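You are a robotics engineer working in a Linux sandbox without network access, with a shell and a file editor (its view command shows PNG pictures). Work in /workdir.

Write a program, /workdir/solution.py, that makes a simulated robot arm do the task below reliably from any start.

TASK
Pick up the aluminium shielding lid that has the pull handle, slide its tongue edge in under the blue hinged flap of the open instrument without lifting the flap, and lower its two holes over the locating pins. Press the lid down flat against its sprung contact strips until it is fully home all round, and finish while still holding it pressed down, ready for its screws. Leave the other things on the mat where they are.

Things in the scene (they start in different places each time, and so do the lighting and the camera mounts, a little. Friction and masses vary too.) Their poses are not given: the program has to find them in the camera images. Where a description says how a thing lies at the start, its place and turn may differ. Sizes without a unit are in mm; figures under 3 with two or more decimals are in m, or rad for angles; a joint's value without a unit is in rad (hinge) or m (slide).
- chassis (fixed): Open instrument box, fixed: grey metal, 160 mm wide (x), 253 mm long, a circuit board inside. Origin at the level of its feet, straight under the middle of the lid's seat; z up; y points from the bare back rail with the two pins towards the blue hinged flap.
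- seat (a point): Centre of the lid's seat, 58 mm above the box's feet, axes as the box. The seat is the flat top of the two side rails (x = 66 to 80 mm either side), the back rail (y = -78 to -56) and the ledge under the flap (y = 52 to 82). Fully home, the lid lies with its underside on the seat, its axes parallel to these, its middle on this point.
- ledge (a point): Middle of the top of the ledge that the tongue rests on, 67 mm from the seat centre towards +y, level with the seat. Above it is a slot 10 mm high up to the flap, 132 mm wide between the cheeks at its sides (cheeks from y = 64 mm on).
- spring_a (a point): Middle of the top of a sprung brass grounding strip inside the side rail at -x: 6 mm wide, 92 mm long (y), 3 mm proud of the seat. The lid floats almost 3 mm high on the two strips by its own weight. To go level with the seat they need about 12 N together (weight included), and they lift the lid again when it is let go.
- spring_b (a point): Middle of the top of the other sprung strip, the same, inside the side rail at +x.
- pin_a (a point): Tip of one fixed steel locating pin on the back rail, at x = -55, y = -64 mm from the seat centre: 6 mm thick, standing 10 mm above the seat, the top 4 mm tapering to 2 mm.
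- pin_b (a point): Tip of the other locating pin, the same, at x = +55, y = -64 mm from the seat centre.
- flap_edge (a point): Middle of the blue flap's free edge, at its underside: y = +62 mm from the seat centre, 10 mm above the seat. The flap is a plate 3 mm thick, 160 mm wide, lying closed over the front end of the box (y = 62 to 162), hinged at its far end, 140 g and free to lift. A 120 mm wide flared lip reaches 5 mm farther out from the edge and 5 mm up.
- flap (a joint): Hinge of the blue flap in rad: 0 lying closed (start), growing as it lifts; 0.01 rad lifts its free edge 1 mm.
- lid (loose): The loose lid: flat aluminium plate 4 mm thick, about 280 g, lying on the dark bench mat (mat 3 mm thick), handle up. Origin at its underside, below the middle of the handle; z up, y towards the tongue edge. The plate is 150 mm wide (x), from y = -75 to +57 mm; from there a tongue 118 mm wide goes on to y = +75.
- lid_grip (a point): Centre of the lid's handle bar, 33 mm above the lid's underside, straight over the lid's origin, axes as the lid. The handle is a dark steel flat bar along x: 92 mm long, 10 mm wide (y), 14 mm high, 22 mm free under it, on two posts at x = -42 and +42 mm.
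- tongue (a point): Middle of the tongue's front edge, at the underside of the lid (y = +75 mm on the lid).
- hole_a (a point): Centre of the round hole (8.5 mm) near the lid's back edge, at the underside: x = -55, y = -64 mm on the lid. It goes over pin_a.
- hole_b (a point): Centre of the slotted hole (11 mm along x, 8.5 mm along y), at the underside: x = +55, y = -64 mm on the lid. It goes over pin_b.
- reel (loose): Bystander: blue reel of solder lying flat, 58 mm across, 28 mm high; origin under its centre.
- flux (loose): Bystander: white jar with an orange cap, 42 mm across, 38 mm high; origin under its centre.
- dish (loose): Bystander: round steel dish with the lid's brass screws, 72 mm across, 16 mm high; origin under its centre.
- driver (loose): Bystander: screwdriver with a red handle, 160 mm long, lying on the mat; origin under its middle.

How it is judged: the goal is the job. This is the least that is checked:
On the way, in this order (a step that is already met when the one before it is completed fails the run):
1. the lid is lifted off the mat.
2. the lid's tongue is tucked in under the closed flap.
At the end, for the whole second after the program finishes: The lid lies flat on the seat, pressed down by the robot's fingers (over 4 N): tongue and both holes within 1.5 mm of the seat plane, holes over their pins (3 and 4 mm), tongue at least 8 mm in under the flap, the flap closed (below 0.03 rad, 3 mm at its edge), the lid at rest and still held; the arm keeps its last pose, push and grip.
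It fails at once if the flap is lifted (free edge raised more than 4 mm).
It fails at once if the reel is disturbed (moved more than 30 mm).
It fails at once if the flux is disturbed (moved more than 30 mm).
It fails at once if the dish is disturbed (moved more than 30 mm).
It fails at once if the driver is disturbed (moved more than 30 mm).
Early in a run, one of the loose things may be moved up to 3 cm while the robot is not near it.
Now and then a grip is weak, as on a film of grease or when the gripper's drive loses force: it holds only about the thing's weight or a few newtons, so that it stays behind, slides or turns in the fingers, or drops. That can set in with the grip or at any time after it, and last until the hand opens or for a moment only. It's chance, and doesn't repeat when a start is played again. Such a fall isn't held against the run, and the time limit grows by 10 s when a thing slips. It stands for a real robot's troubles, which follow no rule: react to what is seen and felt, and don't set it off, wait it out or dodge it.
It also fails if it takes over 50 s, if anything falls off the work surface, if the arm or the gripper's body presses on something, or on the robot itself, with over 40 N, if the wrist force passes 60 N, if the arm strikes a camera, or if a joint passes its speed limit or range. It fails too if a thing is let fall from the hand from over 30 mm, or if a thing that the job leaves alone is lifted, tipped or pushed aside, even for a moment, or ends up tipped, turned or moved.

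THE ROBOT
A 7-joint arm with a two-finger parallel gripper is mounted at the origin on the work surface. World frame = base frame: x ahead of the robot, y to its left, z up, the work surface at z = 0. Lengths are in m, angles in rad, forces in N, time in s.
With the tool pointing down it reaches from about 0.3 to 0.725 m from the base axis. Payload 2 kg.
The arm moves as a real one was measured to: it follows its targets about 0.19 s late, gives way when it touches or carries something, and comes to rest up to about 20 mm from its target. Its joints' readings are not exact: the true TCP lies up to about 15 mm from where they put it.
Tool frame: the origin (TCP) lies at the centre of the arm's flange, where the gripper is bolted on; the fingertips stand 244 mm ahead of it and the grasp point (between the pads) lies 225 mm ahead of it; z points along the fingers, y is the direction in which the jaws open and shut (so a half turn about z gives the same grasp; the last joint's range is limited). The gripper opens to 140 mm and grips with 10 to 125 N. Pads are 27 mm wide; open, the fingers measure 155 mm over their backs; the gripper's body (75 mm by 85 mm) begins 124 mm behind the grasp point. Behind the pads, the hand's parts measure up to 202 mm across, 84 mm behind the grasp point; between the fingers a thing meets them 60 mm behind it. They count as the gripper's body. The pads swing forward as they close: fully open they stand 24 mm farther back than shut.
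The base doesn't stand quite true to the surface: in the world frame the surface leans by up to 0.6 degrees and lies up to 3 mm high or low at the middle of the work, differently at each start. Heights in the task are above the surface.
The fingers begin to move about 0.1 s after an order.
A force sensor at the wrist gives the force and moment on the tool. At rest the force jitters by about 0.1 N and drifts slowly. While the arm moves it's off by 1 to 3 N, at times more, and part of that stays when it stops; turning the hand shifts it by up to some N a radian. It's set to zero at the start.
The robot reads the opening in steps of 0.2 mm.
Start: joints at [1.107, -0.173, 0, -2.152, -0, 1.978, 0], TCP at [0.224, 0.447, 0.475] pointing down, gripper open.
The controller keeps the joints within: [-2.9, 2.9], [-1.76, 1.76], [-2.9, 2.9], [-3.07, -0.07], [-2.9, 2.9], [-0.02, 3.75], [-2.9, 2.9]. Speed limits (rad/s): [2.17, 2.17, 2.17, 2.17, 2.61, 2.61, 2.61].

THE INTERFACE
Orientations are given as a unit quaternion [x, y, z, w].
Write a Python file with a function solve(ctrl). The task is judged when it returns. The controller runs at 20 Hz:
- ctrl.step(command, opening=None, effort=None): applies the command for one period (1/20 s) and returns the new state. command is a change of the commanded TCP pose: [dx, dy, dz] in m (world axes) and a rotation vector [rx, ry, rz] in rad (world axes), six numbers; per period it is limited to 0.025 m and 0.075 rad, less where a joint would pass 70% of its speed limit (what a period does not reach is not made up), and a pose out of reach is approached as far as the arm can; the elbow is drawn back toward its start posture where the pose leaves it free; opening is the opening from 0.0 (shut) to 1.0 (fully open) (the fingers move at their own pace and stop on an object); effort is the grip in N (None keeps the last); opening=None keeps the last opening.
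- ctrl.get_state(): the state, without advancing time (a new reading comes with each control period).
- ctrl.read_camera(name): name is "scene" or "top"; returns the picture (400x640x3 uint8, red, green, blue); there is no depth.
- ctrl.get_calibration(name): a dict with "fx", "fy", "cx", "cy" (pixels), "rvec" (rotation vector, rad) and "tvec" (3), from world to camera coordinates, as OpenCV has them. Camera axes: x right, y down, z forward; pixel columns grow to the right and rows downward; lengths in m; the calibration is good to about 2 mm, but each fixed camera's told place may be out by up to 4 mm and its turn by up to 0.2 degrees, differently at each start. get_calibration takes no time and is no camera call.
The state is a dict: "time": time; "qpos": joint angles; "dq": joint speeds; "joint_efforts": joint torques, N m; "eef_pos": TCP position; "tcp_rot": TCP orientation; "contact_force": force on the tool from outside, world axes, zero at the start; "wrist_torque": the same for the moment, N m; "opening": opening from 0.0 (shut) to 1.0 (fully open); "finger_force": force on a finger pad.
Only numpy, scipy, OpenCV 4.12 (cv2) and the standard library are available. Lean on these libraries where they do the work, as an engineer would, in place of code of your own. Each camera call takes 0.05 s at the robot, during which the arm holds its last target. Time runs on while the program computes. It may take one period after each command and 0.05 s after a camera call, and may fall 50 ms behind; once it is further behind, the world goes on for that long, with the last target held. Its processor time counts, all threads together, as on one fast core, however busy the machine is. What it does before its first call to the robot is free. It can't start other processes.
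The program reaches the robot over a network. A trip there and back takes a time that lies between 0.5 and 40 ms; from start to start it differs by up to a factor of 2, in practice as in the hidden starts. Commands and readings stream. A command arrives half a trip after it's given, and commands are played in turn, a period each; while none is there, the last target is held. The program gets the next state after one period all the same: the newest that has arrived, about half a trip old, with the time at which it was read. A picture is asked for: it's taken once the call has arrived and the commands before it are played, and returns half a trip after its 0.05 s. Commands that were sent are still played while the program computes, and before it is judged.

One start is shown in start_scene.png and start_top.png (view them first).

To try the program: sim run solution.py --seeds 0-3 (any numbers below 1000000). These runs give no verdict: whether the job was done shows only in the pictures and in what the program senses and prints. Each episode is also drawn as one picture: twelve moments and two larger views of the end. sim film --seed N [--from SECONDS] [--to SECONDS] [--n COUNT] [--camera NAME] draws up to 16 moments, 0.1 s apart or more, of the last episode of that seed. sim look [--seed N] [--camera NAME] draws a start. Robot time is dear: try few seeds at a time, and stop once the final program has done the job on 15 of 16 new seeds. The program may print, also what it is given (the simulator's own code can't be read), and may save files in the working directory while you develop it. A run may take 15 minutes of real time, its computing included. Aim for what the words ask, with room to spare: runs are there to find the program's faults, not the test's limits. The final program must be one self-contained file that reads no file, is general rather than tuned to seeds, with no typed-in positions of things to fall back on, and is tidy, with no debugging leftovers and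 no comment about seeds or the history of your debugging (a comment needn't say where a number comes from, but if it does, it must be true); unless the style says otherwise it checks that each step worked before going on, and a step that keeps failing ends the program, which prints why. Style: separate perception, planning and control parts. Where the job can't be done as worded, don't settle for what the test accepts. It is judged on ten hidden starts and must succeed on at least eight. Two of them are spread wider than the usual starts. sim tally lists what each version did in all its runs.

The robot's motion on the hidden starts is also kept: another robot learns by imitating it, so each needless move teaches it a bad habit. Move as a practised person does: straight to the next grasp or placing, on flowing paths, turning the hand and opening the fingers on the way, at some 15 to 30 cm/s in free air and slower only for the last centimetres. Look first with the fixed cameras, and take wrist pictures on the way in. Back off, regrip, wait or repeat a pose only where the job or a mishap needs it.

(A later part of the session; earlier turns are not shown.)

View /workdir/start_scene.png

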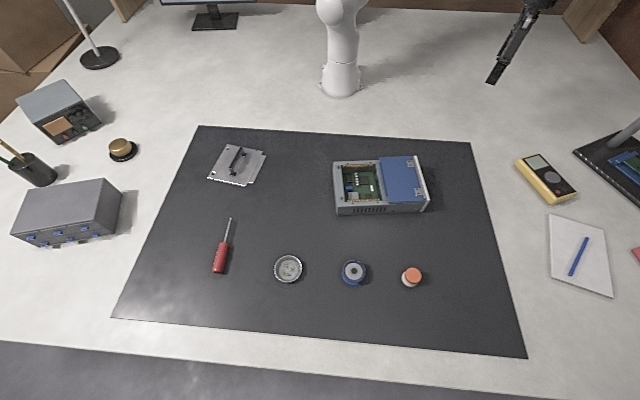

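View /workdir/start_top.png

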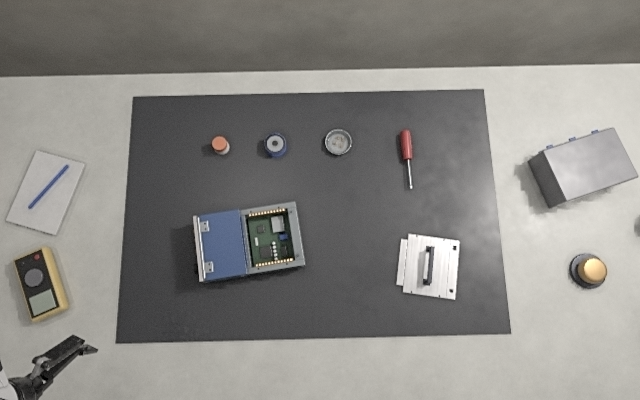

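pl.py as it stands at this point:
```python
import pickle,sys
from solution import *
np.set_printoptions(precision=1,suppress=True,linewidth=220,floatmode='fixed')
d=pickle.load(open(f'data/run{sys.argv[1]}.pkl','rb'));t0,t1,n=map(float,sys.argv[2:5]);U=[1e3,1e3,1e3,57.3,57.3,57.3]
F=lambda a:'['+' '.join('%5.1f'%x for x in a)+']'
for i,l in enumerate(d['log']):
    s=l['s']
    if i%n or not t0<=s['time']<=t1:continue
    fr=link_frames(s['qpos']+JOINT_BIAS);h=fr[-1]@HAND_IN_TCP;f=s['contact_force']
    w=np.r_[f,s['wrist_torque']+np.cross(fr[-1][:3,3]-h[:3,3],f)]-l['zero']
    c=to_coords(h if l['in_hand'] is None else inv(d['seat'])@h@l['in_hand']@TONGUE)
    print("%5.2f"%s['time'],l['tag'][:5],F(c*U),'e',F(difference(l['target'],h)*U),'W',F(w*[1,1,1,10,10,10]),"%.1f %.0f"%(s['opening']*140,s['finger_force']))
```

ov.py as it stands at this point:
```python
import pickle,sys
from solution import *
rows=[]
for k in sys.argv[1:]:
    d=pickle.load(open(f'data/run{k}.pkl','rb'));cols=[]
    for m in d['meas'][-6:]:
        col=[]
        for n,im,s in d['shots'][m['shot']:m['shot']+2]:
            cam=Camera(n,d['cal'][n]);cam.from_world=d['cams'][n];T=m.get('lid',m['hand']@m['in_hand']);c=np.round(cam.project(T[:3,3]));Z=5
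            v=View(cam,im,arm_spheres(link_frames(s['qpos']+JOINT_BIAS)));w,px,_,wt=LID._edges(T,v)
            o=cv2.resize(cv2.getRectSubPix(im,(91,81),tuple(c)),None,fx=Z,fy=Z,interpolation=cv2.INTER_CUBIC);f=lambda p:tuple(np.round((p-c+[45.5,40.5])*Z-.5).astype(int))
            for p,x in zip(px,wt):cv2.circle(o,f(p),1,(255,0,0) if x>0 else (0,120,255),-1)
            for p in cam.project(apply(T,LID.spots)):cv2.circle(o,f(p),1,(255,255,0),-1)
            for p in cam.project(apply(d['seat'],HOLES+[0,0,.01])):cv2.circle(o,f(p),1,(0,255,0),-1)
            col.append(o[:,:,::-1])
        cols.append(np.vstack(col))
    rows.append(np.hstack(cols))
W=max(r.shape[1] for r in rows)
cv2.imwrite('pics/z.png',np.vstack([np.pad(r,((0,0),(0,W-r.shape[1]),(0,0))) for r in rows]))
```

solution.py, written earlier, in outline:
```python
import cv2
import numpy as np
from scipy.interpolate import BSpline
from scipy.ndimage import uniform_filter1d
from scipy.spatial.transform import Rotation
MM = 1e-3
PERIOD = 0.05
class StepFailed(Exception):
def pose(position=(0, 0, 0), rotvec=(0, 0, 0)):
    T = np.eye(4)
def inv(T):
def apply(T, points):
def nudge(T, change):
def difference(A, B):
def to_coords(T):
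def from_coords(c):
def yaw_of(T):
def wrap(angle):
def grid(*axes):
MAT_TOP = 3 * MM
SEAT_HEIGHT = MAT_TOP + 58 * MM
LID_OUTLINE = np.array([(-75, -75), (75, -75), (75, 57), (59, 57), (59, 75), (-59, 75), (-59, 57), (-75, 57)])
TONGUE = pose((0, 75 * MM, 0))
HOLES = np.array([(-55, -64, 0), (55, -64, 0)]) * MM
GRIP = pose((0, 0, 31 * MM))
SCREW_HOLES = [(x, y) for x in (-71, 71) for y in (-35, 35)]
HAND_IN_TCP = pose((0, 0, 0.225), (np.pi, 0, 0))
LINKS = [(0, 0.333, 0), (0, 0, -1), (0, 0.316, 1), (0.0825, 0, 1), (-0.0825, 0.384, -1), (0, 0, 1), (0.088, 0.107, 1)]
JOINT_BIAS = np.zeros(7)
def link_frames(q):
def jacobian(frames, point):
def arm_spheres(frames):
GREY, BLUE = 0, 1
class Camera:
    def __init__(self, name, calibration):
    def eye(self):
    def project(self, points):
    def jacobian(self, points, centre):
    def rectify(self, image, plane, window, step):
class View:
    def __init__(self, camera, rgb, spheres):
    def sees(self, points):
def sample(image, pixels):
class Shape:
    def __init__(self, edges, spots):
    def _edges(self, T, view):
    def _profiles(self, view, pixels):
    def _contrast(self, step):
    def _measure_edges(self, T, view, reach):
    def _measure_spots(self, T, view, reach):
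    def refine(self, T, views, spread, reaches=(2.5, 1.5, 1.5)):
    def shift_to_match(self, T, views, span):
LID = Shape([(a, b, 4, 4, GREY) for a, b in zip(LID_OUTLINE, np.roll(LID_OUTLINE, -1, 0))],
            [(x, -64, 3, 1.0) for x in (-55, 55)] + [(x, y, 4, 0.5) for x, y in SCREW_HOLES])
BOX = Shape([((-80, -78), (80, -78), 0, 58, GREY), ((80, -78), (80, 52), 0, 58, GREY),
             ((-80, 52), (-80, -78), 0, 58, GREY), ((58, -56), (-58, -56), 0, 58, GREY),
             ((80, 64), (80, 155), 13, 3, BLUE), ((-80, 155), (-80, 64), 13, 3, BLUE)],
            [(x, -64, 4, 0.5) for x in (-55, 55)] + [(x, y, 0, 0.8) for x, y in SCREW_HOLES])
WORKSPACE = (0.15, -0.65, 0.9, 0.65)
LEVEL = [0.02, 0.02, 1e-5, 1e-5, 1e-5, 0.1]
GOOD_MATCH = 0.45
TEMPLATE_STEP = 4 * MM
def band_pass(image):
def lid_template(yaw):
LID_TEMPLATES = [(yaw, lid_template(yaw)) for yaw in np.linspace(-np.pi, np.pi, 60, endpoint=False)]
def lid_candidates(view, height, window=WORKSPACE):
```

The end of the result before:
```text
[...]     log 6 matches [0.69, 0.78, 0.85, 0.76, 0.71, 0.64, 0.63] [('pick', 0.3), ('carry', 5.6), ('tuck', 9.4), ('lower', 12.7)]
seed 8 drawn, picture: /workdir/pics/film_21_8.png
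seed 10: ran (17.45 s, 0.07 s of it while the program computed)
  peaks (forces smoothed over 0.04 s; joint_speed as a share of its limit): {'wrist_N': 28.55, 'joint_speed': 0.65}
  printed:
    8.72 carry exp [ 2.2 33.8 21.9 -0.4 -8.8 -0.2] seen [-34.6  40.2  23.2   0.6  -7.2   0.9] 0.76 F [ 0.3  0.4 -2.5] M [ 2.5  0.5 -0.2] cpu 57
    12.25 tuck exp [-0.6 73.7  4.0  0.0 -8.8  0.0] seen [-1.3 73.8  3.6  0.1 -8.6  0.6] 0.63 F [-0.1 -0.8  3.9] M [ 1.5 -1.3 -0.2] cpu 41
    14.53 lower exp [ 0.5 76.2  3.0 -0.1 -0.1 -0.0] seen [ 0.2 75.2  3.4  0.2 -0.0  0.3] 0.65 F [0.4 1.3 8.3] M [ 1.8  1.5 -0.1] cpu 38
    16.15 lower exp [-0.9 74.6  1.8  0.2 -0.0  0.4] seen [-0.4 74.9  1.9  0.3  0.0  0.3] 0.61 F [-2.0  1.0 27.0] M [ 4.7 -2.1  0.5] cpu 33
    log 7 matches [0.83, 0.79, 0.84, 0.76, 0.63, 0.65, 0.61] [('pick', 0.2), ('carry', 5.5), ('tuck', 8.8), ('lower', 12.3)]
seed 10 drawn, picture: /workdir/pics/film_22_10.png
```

```bash
cd /workdir; python3 pl.py 4 4.8 9 1; python3 pl.py 5 5.2 9 2; python3 ov.py 2 7; sim film --seed 7 --from 5 --to 9.1 --n 12;sim film --seed 5 --from 5 --to 7.5 --n 8
```

View /workdir/pics/z.png

View /workdir/pics/film_20_7.png

```text
 4.82 pick [442.7 -396.8  33.9 -98.4   0.4   0.1] e [ -1.4  -0.2   1.4  -0.1   0.4   0.3] W [  1.2  -1.8  -0.6   4.0   2.5  -1.1] 70.0 0
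 4.87 pick [442.6 -396.7  33.8 -98.3   0.3   0.1] e [ -1.2  -0.2   0.9  -0.1   0.3   0.1] W [  1.1  -2.0   0.1   4.1   2.0  -1.0] 70.0 0
 4.92 pick [442.1 -397.0  33.7 -98.1   0.2  -0.0] e [ -0.8   0.1   0.5   0.0   0.2  -0.0] W [  1.0  -1.9  -0.3   4.0   2.4  -0.9] 70.0 0
 4.97 pick [441.8 -397.3  33.7 -98.0   0.1  -0.1] e [ -0.4   0.4   0.4   0.1   0.1  -0.2] W [  1.0  -1.7   0.2   3.6   2.0  -0.9] 70.0 0
 5.02 pick [441.4 -397.5  33.6 -97.8   0.0  -0.2] e [ -0.1   0.5   0.4   0.2   0.0  -0.4] W [  1.4  -1.7   0.2   3.5   2.7  -0.9] 70.0 0
 5.07 pick [441.3 -397.5  33.4 -97.8   0.0  -0.2] e [ -0.0   0.5   0.6   0.2  -0.0  -0.4] W [  1.1  -1.7   0.3   3.7   2.5  -0.9] 70.0 0
 5.12 pick [441.5 -397.0  33.1 -97.8   0.0  -0.1] e [ -0.2   0.1   0.9   0.1   0.0  -0.4] W [  1.4  -1.6   0.4   3.4   2.6  -0.8] 64.1 0
 5.17 pick [441.8 -396.6  32.8 -97.8   0.1   0.0] e [ -0.4  -0.4   1.2  -0.0   0.1  -0.4] W [  1.4  -1.8   0.2   3.9   2.7  -0.9] 51.8 0
 5.22 pick [441.9 -396.2  32.5 -97.8   0.1   0.1] e [ -0.6  -0.8   1.5  -0.1   0.1  -0.3] W [  1.3  -2.0   0.5   4.3   2.7  -0.8] 39.2 0
 5.27 pick [441.9 -395.9  32.2 -97.9   0.2   0.3] e [ -0.6  -1.1   1.8  -0.2   0.2  -0.3] W [  1.3  -1.9   0.5   3.9   2.5  -0.9] 26.9 0
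 5.32 pick [442.2 -395.8  32.1 -97.9   0.2   0.3] e [ -0.9  -1.1   1.9  -0.3   0.3  -0.3] W [  1.9  -2.6   0.4   4.5   5.1  -0.3] 14.4 0
 5.37 pick [442.5 -396.1  32.8 -97.8   0.3   0.3] e [ -1.2  -0.9   1.2  -0.3   0.3  -0.4] W [  2.4  -3.1  -1.3   4.3   3.2  -0.2] 6.6 99
 5.42 pick [442.6 -396.0  32.8 -97.8   0.3   0.4] e [ -1.3  -1.0   1.2  -0.3   0.4  -0.4] W [  2.0  -2.0  -2.8   4.1   3.5  -0.9] 6.6 99
 5.47 pick [442.4 -395.8  32.5 -97.8   0.3   0.4] e [ -1.1  -1.1   1.5  -0.4   0.4  -0.4] W [  1.0  -1.7   3.2   4.5   4.1  -1.6] 6.6 100
 5.52 pick [442.4 -395.8  32.5 -97.7   0.3   0.4] e [ -1.1  -1.2   1.5  -0.4   0.4  -0.4] W [  1.6  -2.1   1.2   3.6   3.5  -1.4] 6.6 100
 5.57 carry [-37.7 -465.0 -59.1 -90.1   0.3   0.5] e [ -1.1  -1.2   1.5  -0.4   0.4  -0.5] W [  1.8  -2.6   1.6   4.7   3.2  -1.6] 6.6 100
 5.62 carry [-37.8 -465.0 -59.1 -90.1   0.3   0.5] e [ -1.0  -1.2   1.6  -0.4   0.4  -0.5] W [  1.6  -1.9   0.7   5.4   1.8  -1.2] 8.7 43
 5.67 carry [-38.2 -465.5 -59.2 -90.1   0.2   0.4] e [ -0.6  -0.8   1.5  -0.3   0.3  -0.5] W [  1.2  -2.0  -2.7   5.0   1.9  -0.9] 9.1 25
 5.72 carry [-38.7 -466.7 -58.9 -90.2   0.1   0.1] e [ -0.0   0.1   1.0  -0.1   0.1  -0.4] W [  1.3  -1.8  -2.0   3.9   2.2  -1.1] 9.1 23
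 5.77 carry [-38.6 -467.6 -57.9 -90.3   0.0  -0.2] e [ -0.0   0.7   0.1   0.2  -0.0  -0.3] W [  1.1  -1.8  -1.9   4.1   2.1  -0.9] 9.1 22
 5.82 carry [-38.3 -468.0 -56.3 -90.4  -0.0  -0.3] e [ -0.4   1.0  -0.9   0.3  -0.0  -0.2] W [  0.8  -2.4  -1.5   5.0   1.6  -1.1] 9.1 21
 5.87 carry [-37.9 -468.2 -54.2 -90.5   0.0  -0.4] e [ -0.7   1.1  -1.9   0.4  -0.0  -0.2] W [  0.9  -2.0  -1.8   4.3   2.0  -0.9] 9.1 20
 5.92 carry [-37.6 -468.3 -51.4 -90.5   0.1  -0.5] e [ -1.0   1.1  -2.9   0.5  -0.0  -0.1] W [  0.6  -1.7  -1.9   3.8   1.6  -1.0] 9.1 19
 5.97 carry [-37.2 -468.4 -47.8 -90.6   0.1  -0.5] e [ -1.4   1.2  -4.0   0.5   0.0  -0.1] W [  0.6  -1.8  -2.1   4.2   1.5  -1.0] 9.1 17
 6.02 carry [-36.8 -468.5 -43.2 -90.5   0.2  -0.4] e [ -1.7   1.4  -5.1   0.5   0.1  -0.1] W [  0.7  -1.5  -2.5   3.6   2.2  -0.9] 9.1 16
 6.07 carry [-36.5 -468.6 -37.5 -90.5   0.2  -0.4] e [ -2.0   1.6  -6.2   0.4   0.1  -0.1] W [  1.2  -2.6  -2.3   5.5   3.0  -1.2] 8.9 19
 6.12 carry [-36.2 -468.5 -30.8 -90.4   0.2  -0.4] e [ -2.2   1.8  -7.2   0.4   0.2  -0.1] W [  0.8  -1.9  -3.3   3.6   2.7  -1.1] 8.4 22
 6.17 carry [-35.9 -467.8 -23.0 -90.3   0.2  -0.3] e [ -2.5   1.6  -8.0   0.3   0.2  -0.2] W [  0.8  -2.3  -1.2   4.3   2.3  -0.8] 3.4 0
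 6.22 carry [-34.9 -466.2 -13.7 -90.1   0.3  -0.3] e [ -3.4   1.0  -9.1   0.3   0.3  -0.3] W [  0.4  -3.0  -0.8   5.1   1.1  -1.1] 0.0 0
 5.20 pick [491.0 -338.6  34.5 -160.9   0.0   0.2] e [ -0.8  -0.2  -0.2  -0.0   0.2   0.2] W [ -1.8  -0.3   0.8   1.1  -4.0  -0.2] 70.0 0
 5.30 pick [490.5 -339.2  34.4 -160.6   0.1   0.0] e [ -0.3   0.3  -0.4   0.1   0.1  -0.1] W [ -2.0  -0.5   0.2   1.6  -4.2  -0.1] 70.0 0
 5.40 pick [490.6 -338.9  34.2 -160.5   0.1   0.0] e [ -0.3   0.1  -0.2   0.1   0.1  -0.2] W [ -1.7  -0.3  -0.0   1.2  -3.8  -0.2] 62.0 0
 5.50 pick [490.8 -338.3  33.9 -160.5  -0.0   0.1] e [ -0.5  -0.6   0.1  -0.1   0.1  -0.2] W [ -1.9  -0.1  -0.1   0.9  -4.2  -0.1] 37.2 0
 5.60 pick [490.9 -338.7  34.0 -160.6  -0.1   0.2] e [ -0.6  -0.1   0.0  -0.1   0.2  -0.1] W [ -2.1  -0.4   0.1  -0.1  -4.3  -0.1] 12.3 0
 5.70 pick [491.4 -338.9  34.7 -160.6  -0.0   0.4] e [ -1.1   0.1  -0.7  -0.2   0.3  -0.1] W [ -1.4  -0.6  -1.2  -0.9  -3.1  -0.0] 6.6 99
 5.80 pick [491.3 -338.8  34.5 -160.5  -0.1   0.4] e [ -1.0  -0.1  -0.5  -0.2   0.3  -0.2] W [ -1.7  -0.3   0.7  -1.6  -2.9  -0.5] 6.6 100
 5.90 carry [ 87.8 -386.6 -57.8 -151.1  -0.1   0.4] e [ -0.9  -0.1  -0.3  -0.2   0.3  -0.3] W [ -1.5   0.4   2.1  -1.1  -3.6  -0.6] 6.6 100
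 6.00 carry [ 87.4 -387.9 -56.8 -151.1   0.2   0.1] e [ -0.4   1.0  -1.0   0.1   0.1  -0.3] W [ -1.5  -0.4  -2.7   1.3  -3.7  -0.2] 6.6 99
 6.10 carry [ 87.4 -388.2 -55.5 -151.1   0.3  -0.1] e [ -0.5   1.1  -1.2   0.4  -0.0  -0.2] W [ -2.0  -0.6  -2.9   1.6  -4.8  -0.1] 6.6 99
 6.20 carry [ 87.9 -387.0 -52.5 -151.2   0.3  -0.0] e [ -1.2   0.1  -1.5   0.3   0.1  -0.1] W [ -1.7   0.5  -3.6   0.1  -4.5  -0.2] 6.6 99
 6.30 carry [ 88.6 -386.5 -45.7 -151.1   0.2   0.1] e [ -1.9  -0.3  -2.6   0.1   0.2  -0.2] W [ -2.5  -0.1  -3.6   1.4  -6.2  -0.2] 6.6 99
 6.40 carry [ 89.2 -387.2 -33.5 -150.9   0.2   0.1] e [ -2.1   0.8  -4.5   0.2   0.1  -0.4] W [ -1.5  -0.5  -4.1   1.2  -3.8  -0.2] 6.6 99
 6.50 carry [ 90.0 -385.9 -16.3 -150.4   0.1   0.0] e [ -2.5   0.4  -6.6   0.1   0.1  -0.6] W [ -2.0  -0.8  -3.0   1.0  -4.9  -0.3] 6.6 99
 6.60 carry [ 91.1 -379.2   3.3 -148.8  -0.2   0.1] e [ -2.8  -2.7  -7.1  -0.1   0.1  -0.9] W [ -1.0  -1.8  -2.0   3.1  -3.4  -0.4] 6.6 99
 6.70 carry [ 92.1 -367.5  21.7 -145.5  -0.6   0.2] e [ -1.9  -6.9  -6.7  -0.4   0.0  -1.3] W [ -2.3  -0.9  -2.5   2.1  -5.4  -0.5] 6.6 99
 6.80 carry [ 94.3 -353.4  37.4 -140.6  -1.0   0.2] e [ -0.7  -9.1  -6.5  -0.6  -0.1  -1.8] W [ -2.0  -1.5  -1.3   3.3  -5.1  -0.4] 6.6 99
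 6.90 carry [ 97.3 -337.3  47.7 -134.4  -1.3   0.2] e [  0.2  -9.2  -5.6  -0.5  -0.1  -2.2] W [ -2.0  -0.6  -1.7   1.6  -4.6  -0.4] 6.6 99
 7.00 carry [100.8 -319.8  52.7 -127.7  -1.5   0.2] e [  0.5  -8.3  -5.0  -0.3  -0.1  -2.4] W [ -1.9  -0.8  -2.2   2.0  -4.5  -0.3] 6.6 99
 7.10 carry [104.3 -301.8  54.3 -120.9  -1.7   0.1] e [  0.1  -7.2  -4.3  -0.2   0.0  -2.6] W [ -2.0  -0.6  -1.9   1.6  -5.1  -0.3] 6.6 99
 7.20 carry [106.8 -283.6  54.1 -114.2  -2.0   0.1] e [ -0.2  -6.0  -3.0  -0.1   0.1  -2.7] W [ -1.9  -1.2  -2.2   3.1  -4.9  -0.4] 6.6 99
 7.30 carry [108.1 -265.3  53.1 -107.5  -2.3   0.1] e [ -0.2  -4.7  -1.7  -0.1   0.1  -2.8] W [ -1.2  -1.2  -1.9   2.8  -3.4  -0.3] 6.6 99
 7.40 carry [108.3 -246.5  52.0 -100.8  -2.6   0.1] e [ -0.2  -3.8  -0.7  -0.0   0.1  -2.9] W [ -1.6  -1.2  -3.4   2.9  -4.0  -0.4] 6.6 99
 7.50 carry [107.8 -227.1  51.2 -94.2  -3.0   0.0] e [ -0.4  -3.4  -0.2  -0.0   0.1  -3.0] W [ -2.0  -1.6  -2.9   3.5  -5.3  -0.4] 6.6 92
 7.60 carry [106.3 -207.1  50.7 -87.5  -3.3   0.0] e [ -0.8  -3.6  -0.1  -0.0   0.1  -3.1] W [ -1.0  -0.7  -2.2   1.7  -3.4  -0.3] 6.6 81
 7.70 carry [103.8 -186.9  50.4 -80.9  -3.7  -0.0] e [ -1.2  -4.2  -0.2   0.0   0.1  -3.2] W [ -1.0  -1.1  -2.5   2.6  -3.6  -0.3] 6.6 64
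 7.80 carry [100.2 -166.9  50.1 -74.2  -4.0  -0.0] e [ -1.6  -4.9  -0.5   0.0   0.2  -3.2] W [ -0.8  -1.0  -1.8   3.0  -3.2  -0.3] 6.4 41
picture: /workdir/pics/part_0_7.png
picture: /workdir/pics/part_1_5.png
```

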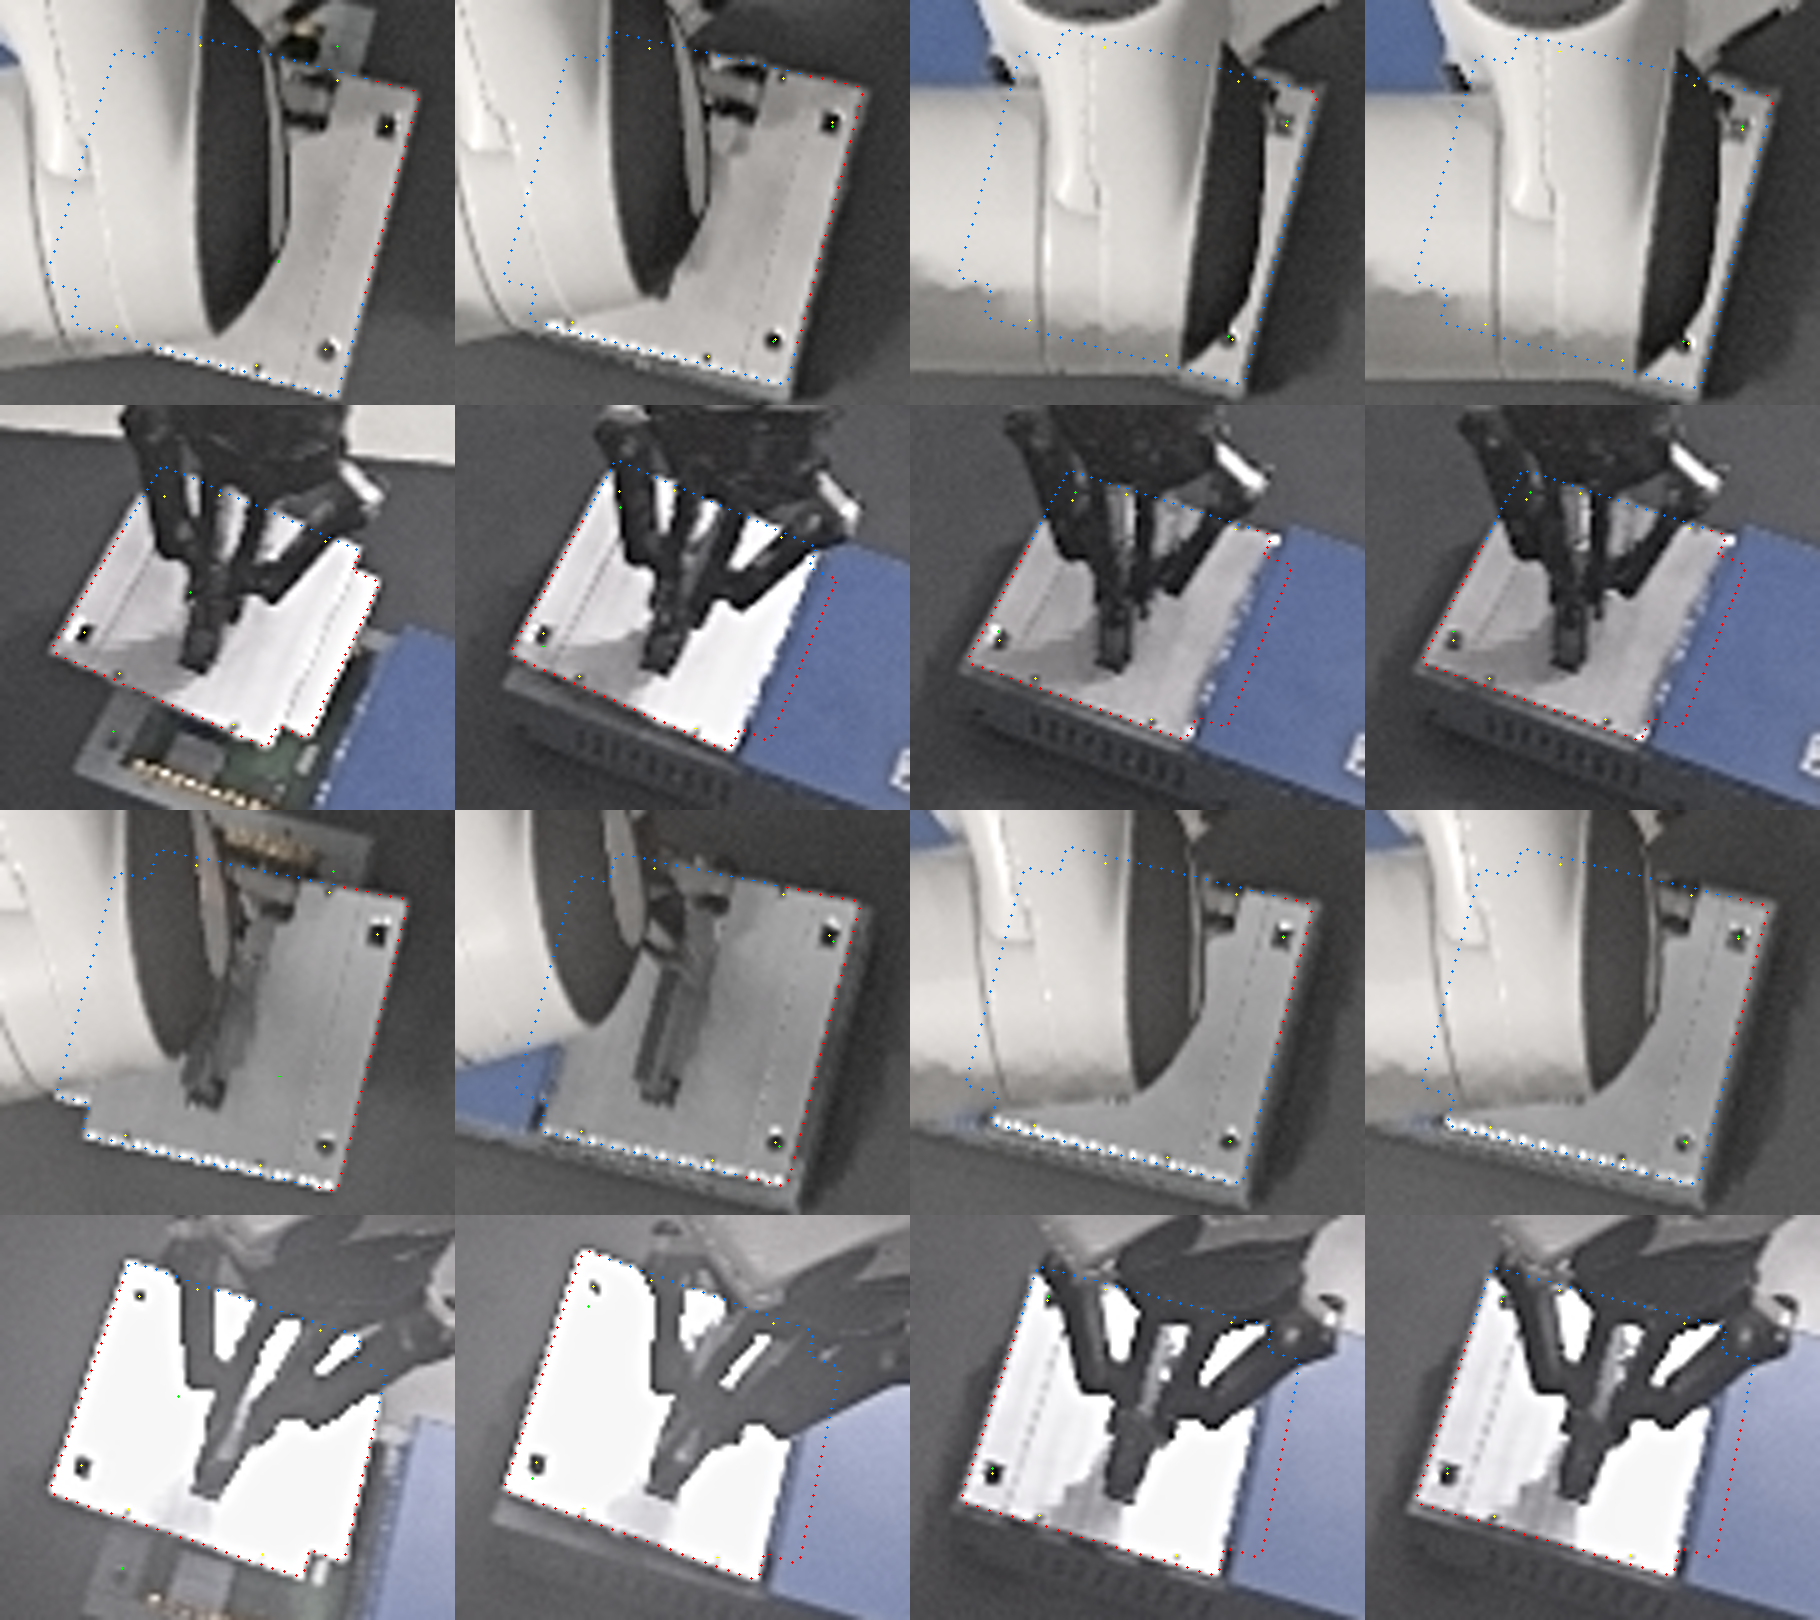

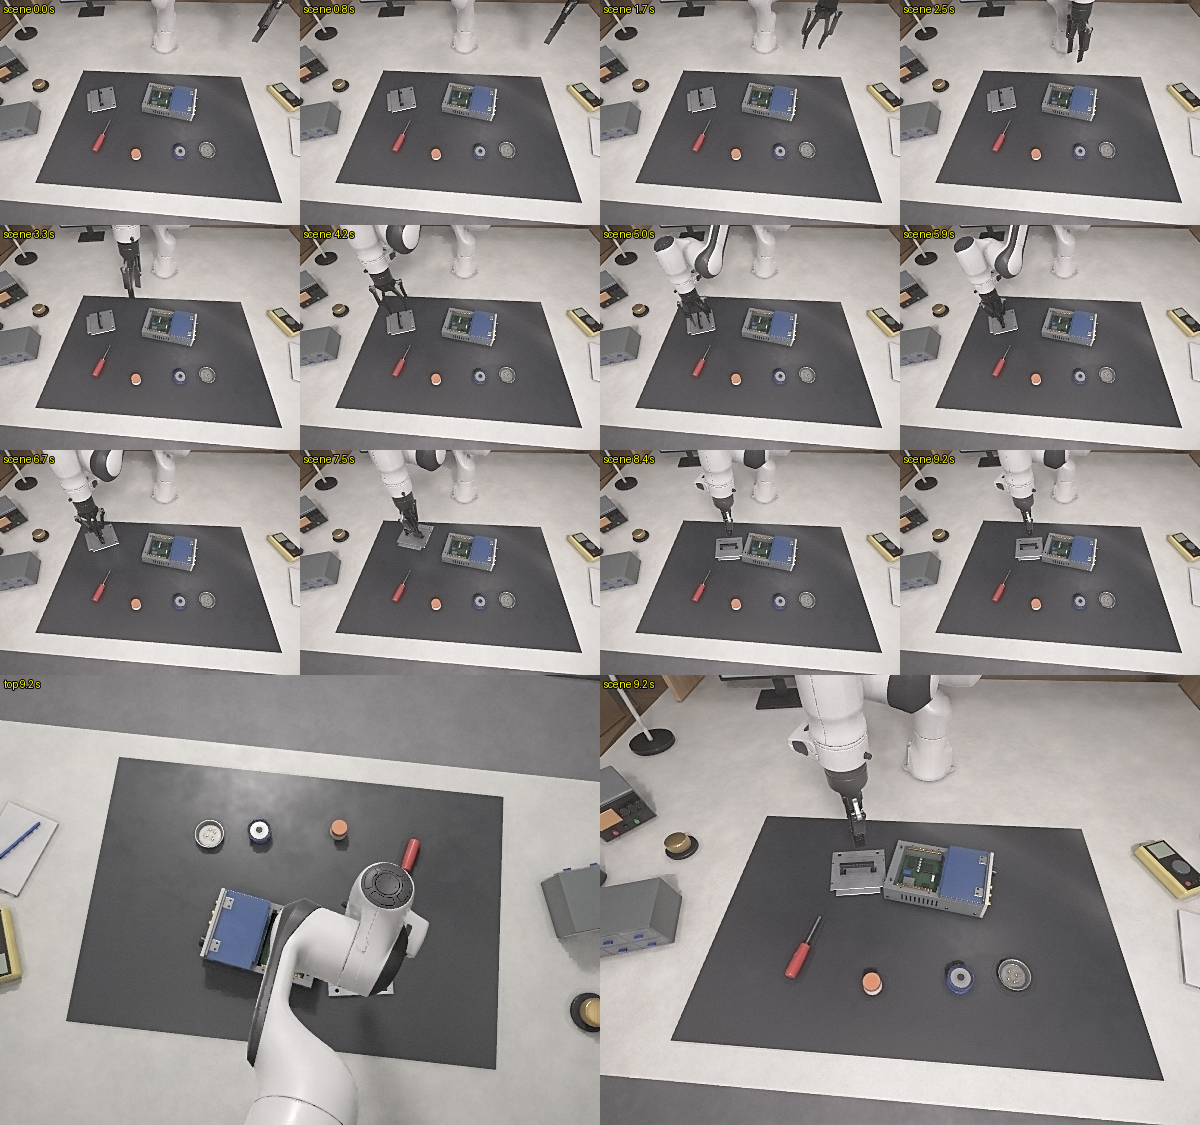

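```bash
cd /workdir; python3 pl.py 5 7.4 9 1; cat > cal.py <<'E'
import pickle,sys
from solution import *
from scipy.optimize import least_squares
np.set_printoptions(precision=1,suppress=True,linewidth=220,floatmode='fixed')
D=[]
for k in sys.argv[1:]:
    d=pickle.load(open(f'data/run{k}.pkl','rb'))
    if not d['meas'] or 'lid' not in d['meas'][0]:continue
    V=[]
    for n,im,s in d['shots'][:2]:
        c=Camera(n,d['cal'][n]);c.from_world=d['cams'][n];V.append(View(c,im,arm_spheres(link_frames(s['qpos']))))
    L=best_fit(LID,lid_candidates(V[0],MAT_TOP),V[:1],(.006,.006,0),LEVEL)[0]
    m=d['meas'][0];q0=[l for l in d['log'] if l['tag']=='pick' and l['s']['time']<m['t']][-1]['s']['qpos']
    D.append((k,L,q0,m['q'],m['lid'],'touch' in d))
H=lambda q,b:link_frames(q+b)[-1]@HAND_IN_TCP
def parts(b):
    o=[]
    for k,L,q0,q1,L1,touch in D:
        a,c=to_coords(inv(L)@H(q0,b)),to_coords(inv(L1)@H(q1,b));sg=np.cos(c[3]);c[3]=wrap(2*c[3])/2
        o.append([(c[0]-a[0])*1e3,c[1]*1e3,(c[2]-a[2])*1e3,c[3]*57.3,c[4]*57.3,(c[5]-a[5])*57.3,(a[2]-.023)*1e3*touch,a[1]*1e3,c[0]*1e3])
    return np.array(o)
res=lambda b:np.r_[(parts(b)[:,:7]/[3,3,3,.5,.5,.6,3]).ravel(),b/.02]
print(parts(np.zeros(7)));print(parts(JOINT_BIAS));r=least_squares(res,np.zeros(7),loss='soft_l1');print(list(r.x.round(4).tolist()));print(parts(r.x))
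for k,L,q0,*_ in D:print(k,difference(H(q0,r.x),H(q0,0))*[1e3,1e3,1e3,57,57,57],(link_frames(q0+r.x)[-1]-link_frames(q0)[-1])[:3,3]*1e3)
E
python3 cal.py 1 2 3 6 7
```

```text
 7.40 carry [108.3 -246.5  52.0 -100.8  -2.6   0.1] e [ -0.2  -3.8  -0.7  -0.0   0.1  -2.9] W [ -1.6  -1.2  -3.4   2.9  -4.0  -0.4] 6.6 99
 7.45 carry [108.2 -236.9  51.5 -97.5  -2.8   0.1] e [ -0.3  -3.5  -0.4  -0.0   0.1  -3.0] W [ -1.7  -1.7  -3.0   3.8  -4.5  -0.5] 6.6 96
 7.50 carry [107.8 -227.1  51.2 -94.2  -3.0   0.0] e [ -0.4  -3.4  -0.2  -0.0   0.1  -3.0] W [ -2.0  -1.6  -2.9   3.5  -5.3  -0.4] 6.6 92
 7.55 carry [107.1 -217.1  50.9 -90.9  -3.2   0.0] e [ -0.6  -3.4  -0.1  -0.0   0.1  -3.0] W [ -1.6  -1.9  -2.5   4.2  -4.6  -0.5] 6.6 87
 7.60 carry [106.3 -207.1  50.7 -87.5  -3.3   0.0] e [ -0.8  -3.6  -0.1  -0.0   0.1  -3.1] W [ -1.0  -0.7  -2.2   1.7  -3.4  -0.3] 6.6 81
 7.65 carry [105.1 -197.0  50.5 -84.2  -3.5   0.0] e [ -1.0  -3.9  -0.2   0.0   0.1  -3.1] W [ -0.7  -1.0  -3.3   2.3  -2.9  -0.3] 6.6 73
 7.70 carry [103.8 -186.9  50.4 -80.9  -3.7  -0.0] e [ -1.2  -4.2  -0.2   0.0   0.1  -3.2] W [ -1.0  -1.1  -2.5   2.6  -3.6  -0.3] 6.6 64
 7.75 carry [102.1 -176.9  50.2 -77.5  -3.9  -0.0] e [ -1.4  -4.5  -0.3   0.0   0.1  -3.2] W [ -0.8  -1.4  -3.3   3.3  -3.1  -0.3] 6.4 55
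 7.80 carry [100.2 -166.9  50.1 -74.2  -4.0  -0.0] e [ -1.6  -4.9  -0.5   0.0   0.2  -3.2] W [ -0.8  -1.0  -1.8   3.0  -3.2  -0.3] 6.4 41
 7.85 carry [ 98.0 -157.1  50.1 -70.9  -4.2  -0.1] e [ -1.7  -5.2  -0.7   0.0   0.2  -3.2] W [ -0.4  -1.1  -0.8   3.5  -2.0  -0.4] 0.5 0
[[-22.1  -6.2   0.9  -1.1   0.1   0.5   0.0   1.2 -22.6]
 [ 36.4  -6.0   0.9  -0.2  -0.9  -0.9   0.0  -1.8  36.3]
 [ -9.3  -2.6  -2.4  -0.3  -0.6  -0.5   0.0  -4.0  -7.0]
 [ -3.9  -7.3  -2.0  -1.6   0.5   0.2   0.0   2.1  -4.0]
 [ 34.3  -5.7  -1.5  -1.0  -1.6  -0.5   0.0  -2.7  34.8]]
[[-22.1  -6.2   0.9  -1.1   0.1   0.5   0.0   1.2 -22.6]
 [ 36.4  -6.0   0.9  -0.2  -0.9  -0.9   0.0  -1.8  36.3]
 [ -9.3  -2.6  -2.4  -0.3  -0.6  -0.5   0.0  -4.0  -7.0]
 [ -3.9  -7.3  -2.0  -1.6   0.5   0.2   0.0   2.1  -4.0]
 [ 34.3  -5.7  -1.5  -1.0  -1.6  -0.5   0.0  -2.7  34.8]]
[0.003, -0.0314, 0.0142, -0.0504, 0.0022, 0.0135, 0.0038]
[[-19.8   2.2   0.7  -0.2   0.1   0.2   0.0   8.3 -38.2]
 [  3.1  -0.0  -1.0   0.6  -0.9   0.2   0.0   5.3  19.7]
 [-21.9  -2.9  -5.0   0.5  -0.8  -0.2   0.0  14.5 -24.0]
 [ -1.1   1.8  -1.9  -0.6   0.4  -0.4   0.0   1.9 -19.2]
 [  3.1   1.9   0.2  -0.2  -1.3   0.7   0.0   8.7  19.1]]
1 [-9.9 16.7 -2.0  0.7  0.1  0.4] [-9.4 13.7 -2.0]
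2 [-5.8 17.2 -1.7  0.9 -0.1  0.2] [-6.0 13.7 -1.8]
3 [-10.3  16.0  -2.0   0.8   0.1   0.4] [-9.7 12.8 -2.0]
6 [-3.6 17.7 -1.1  0.8 -0.1  0.3] [-4.1 14.5 -1.1]
7 [-5.2 18.5 -2.6  0.9 -0.1  0.3] [-5.7 14.8 -2.6]
```

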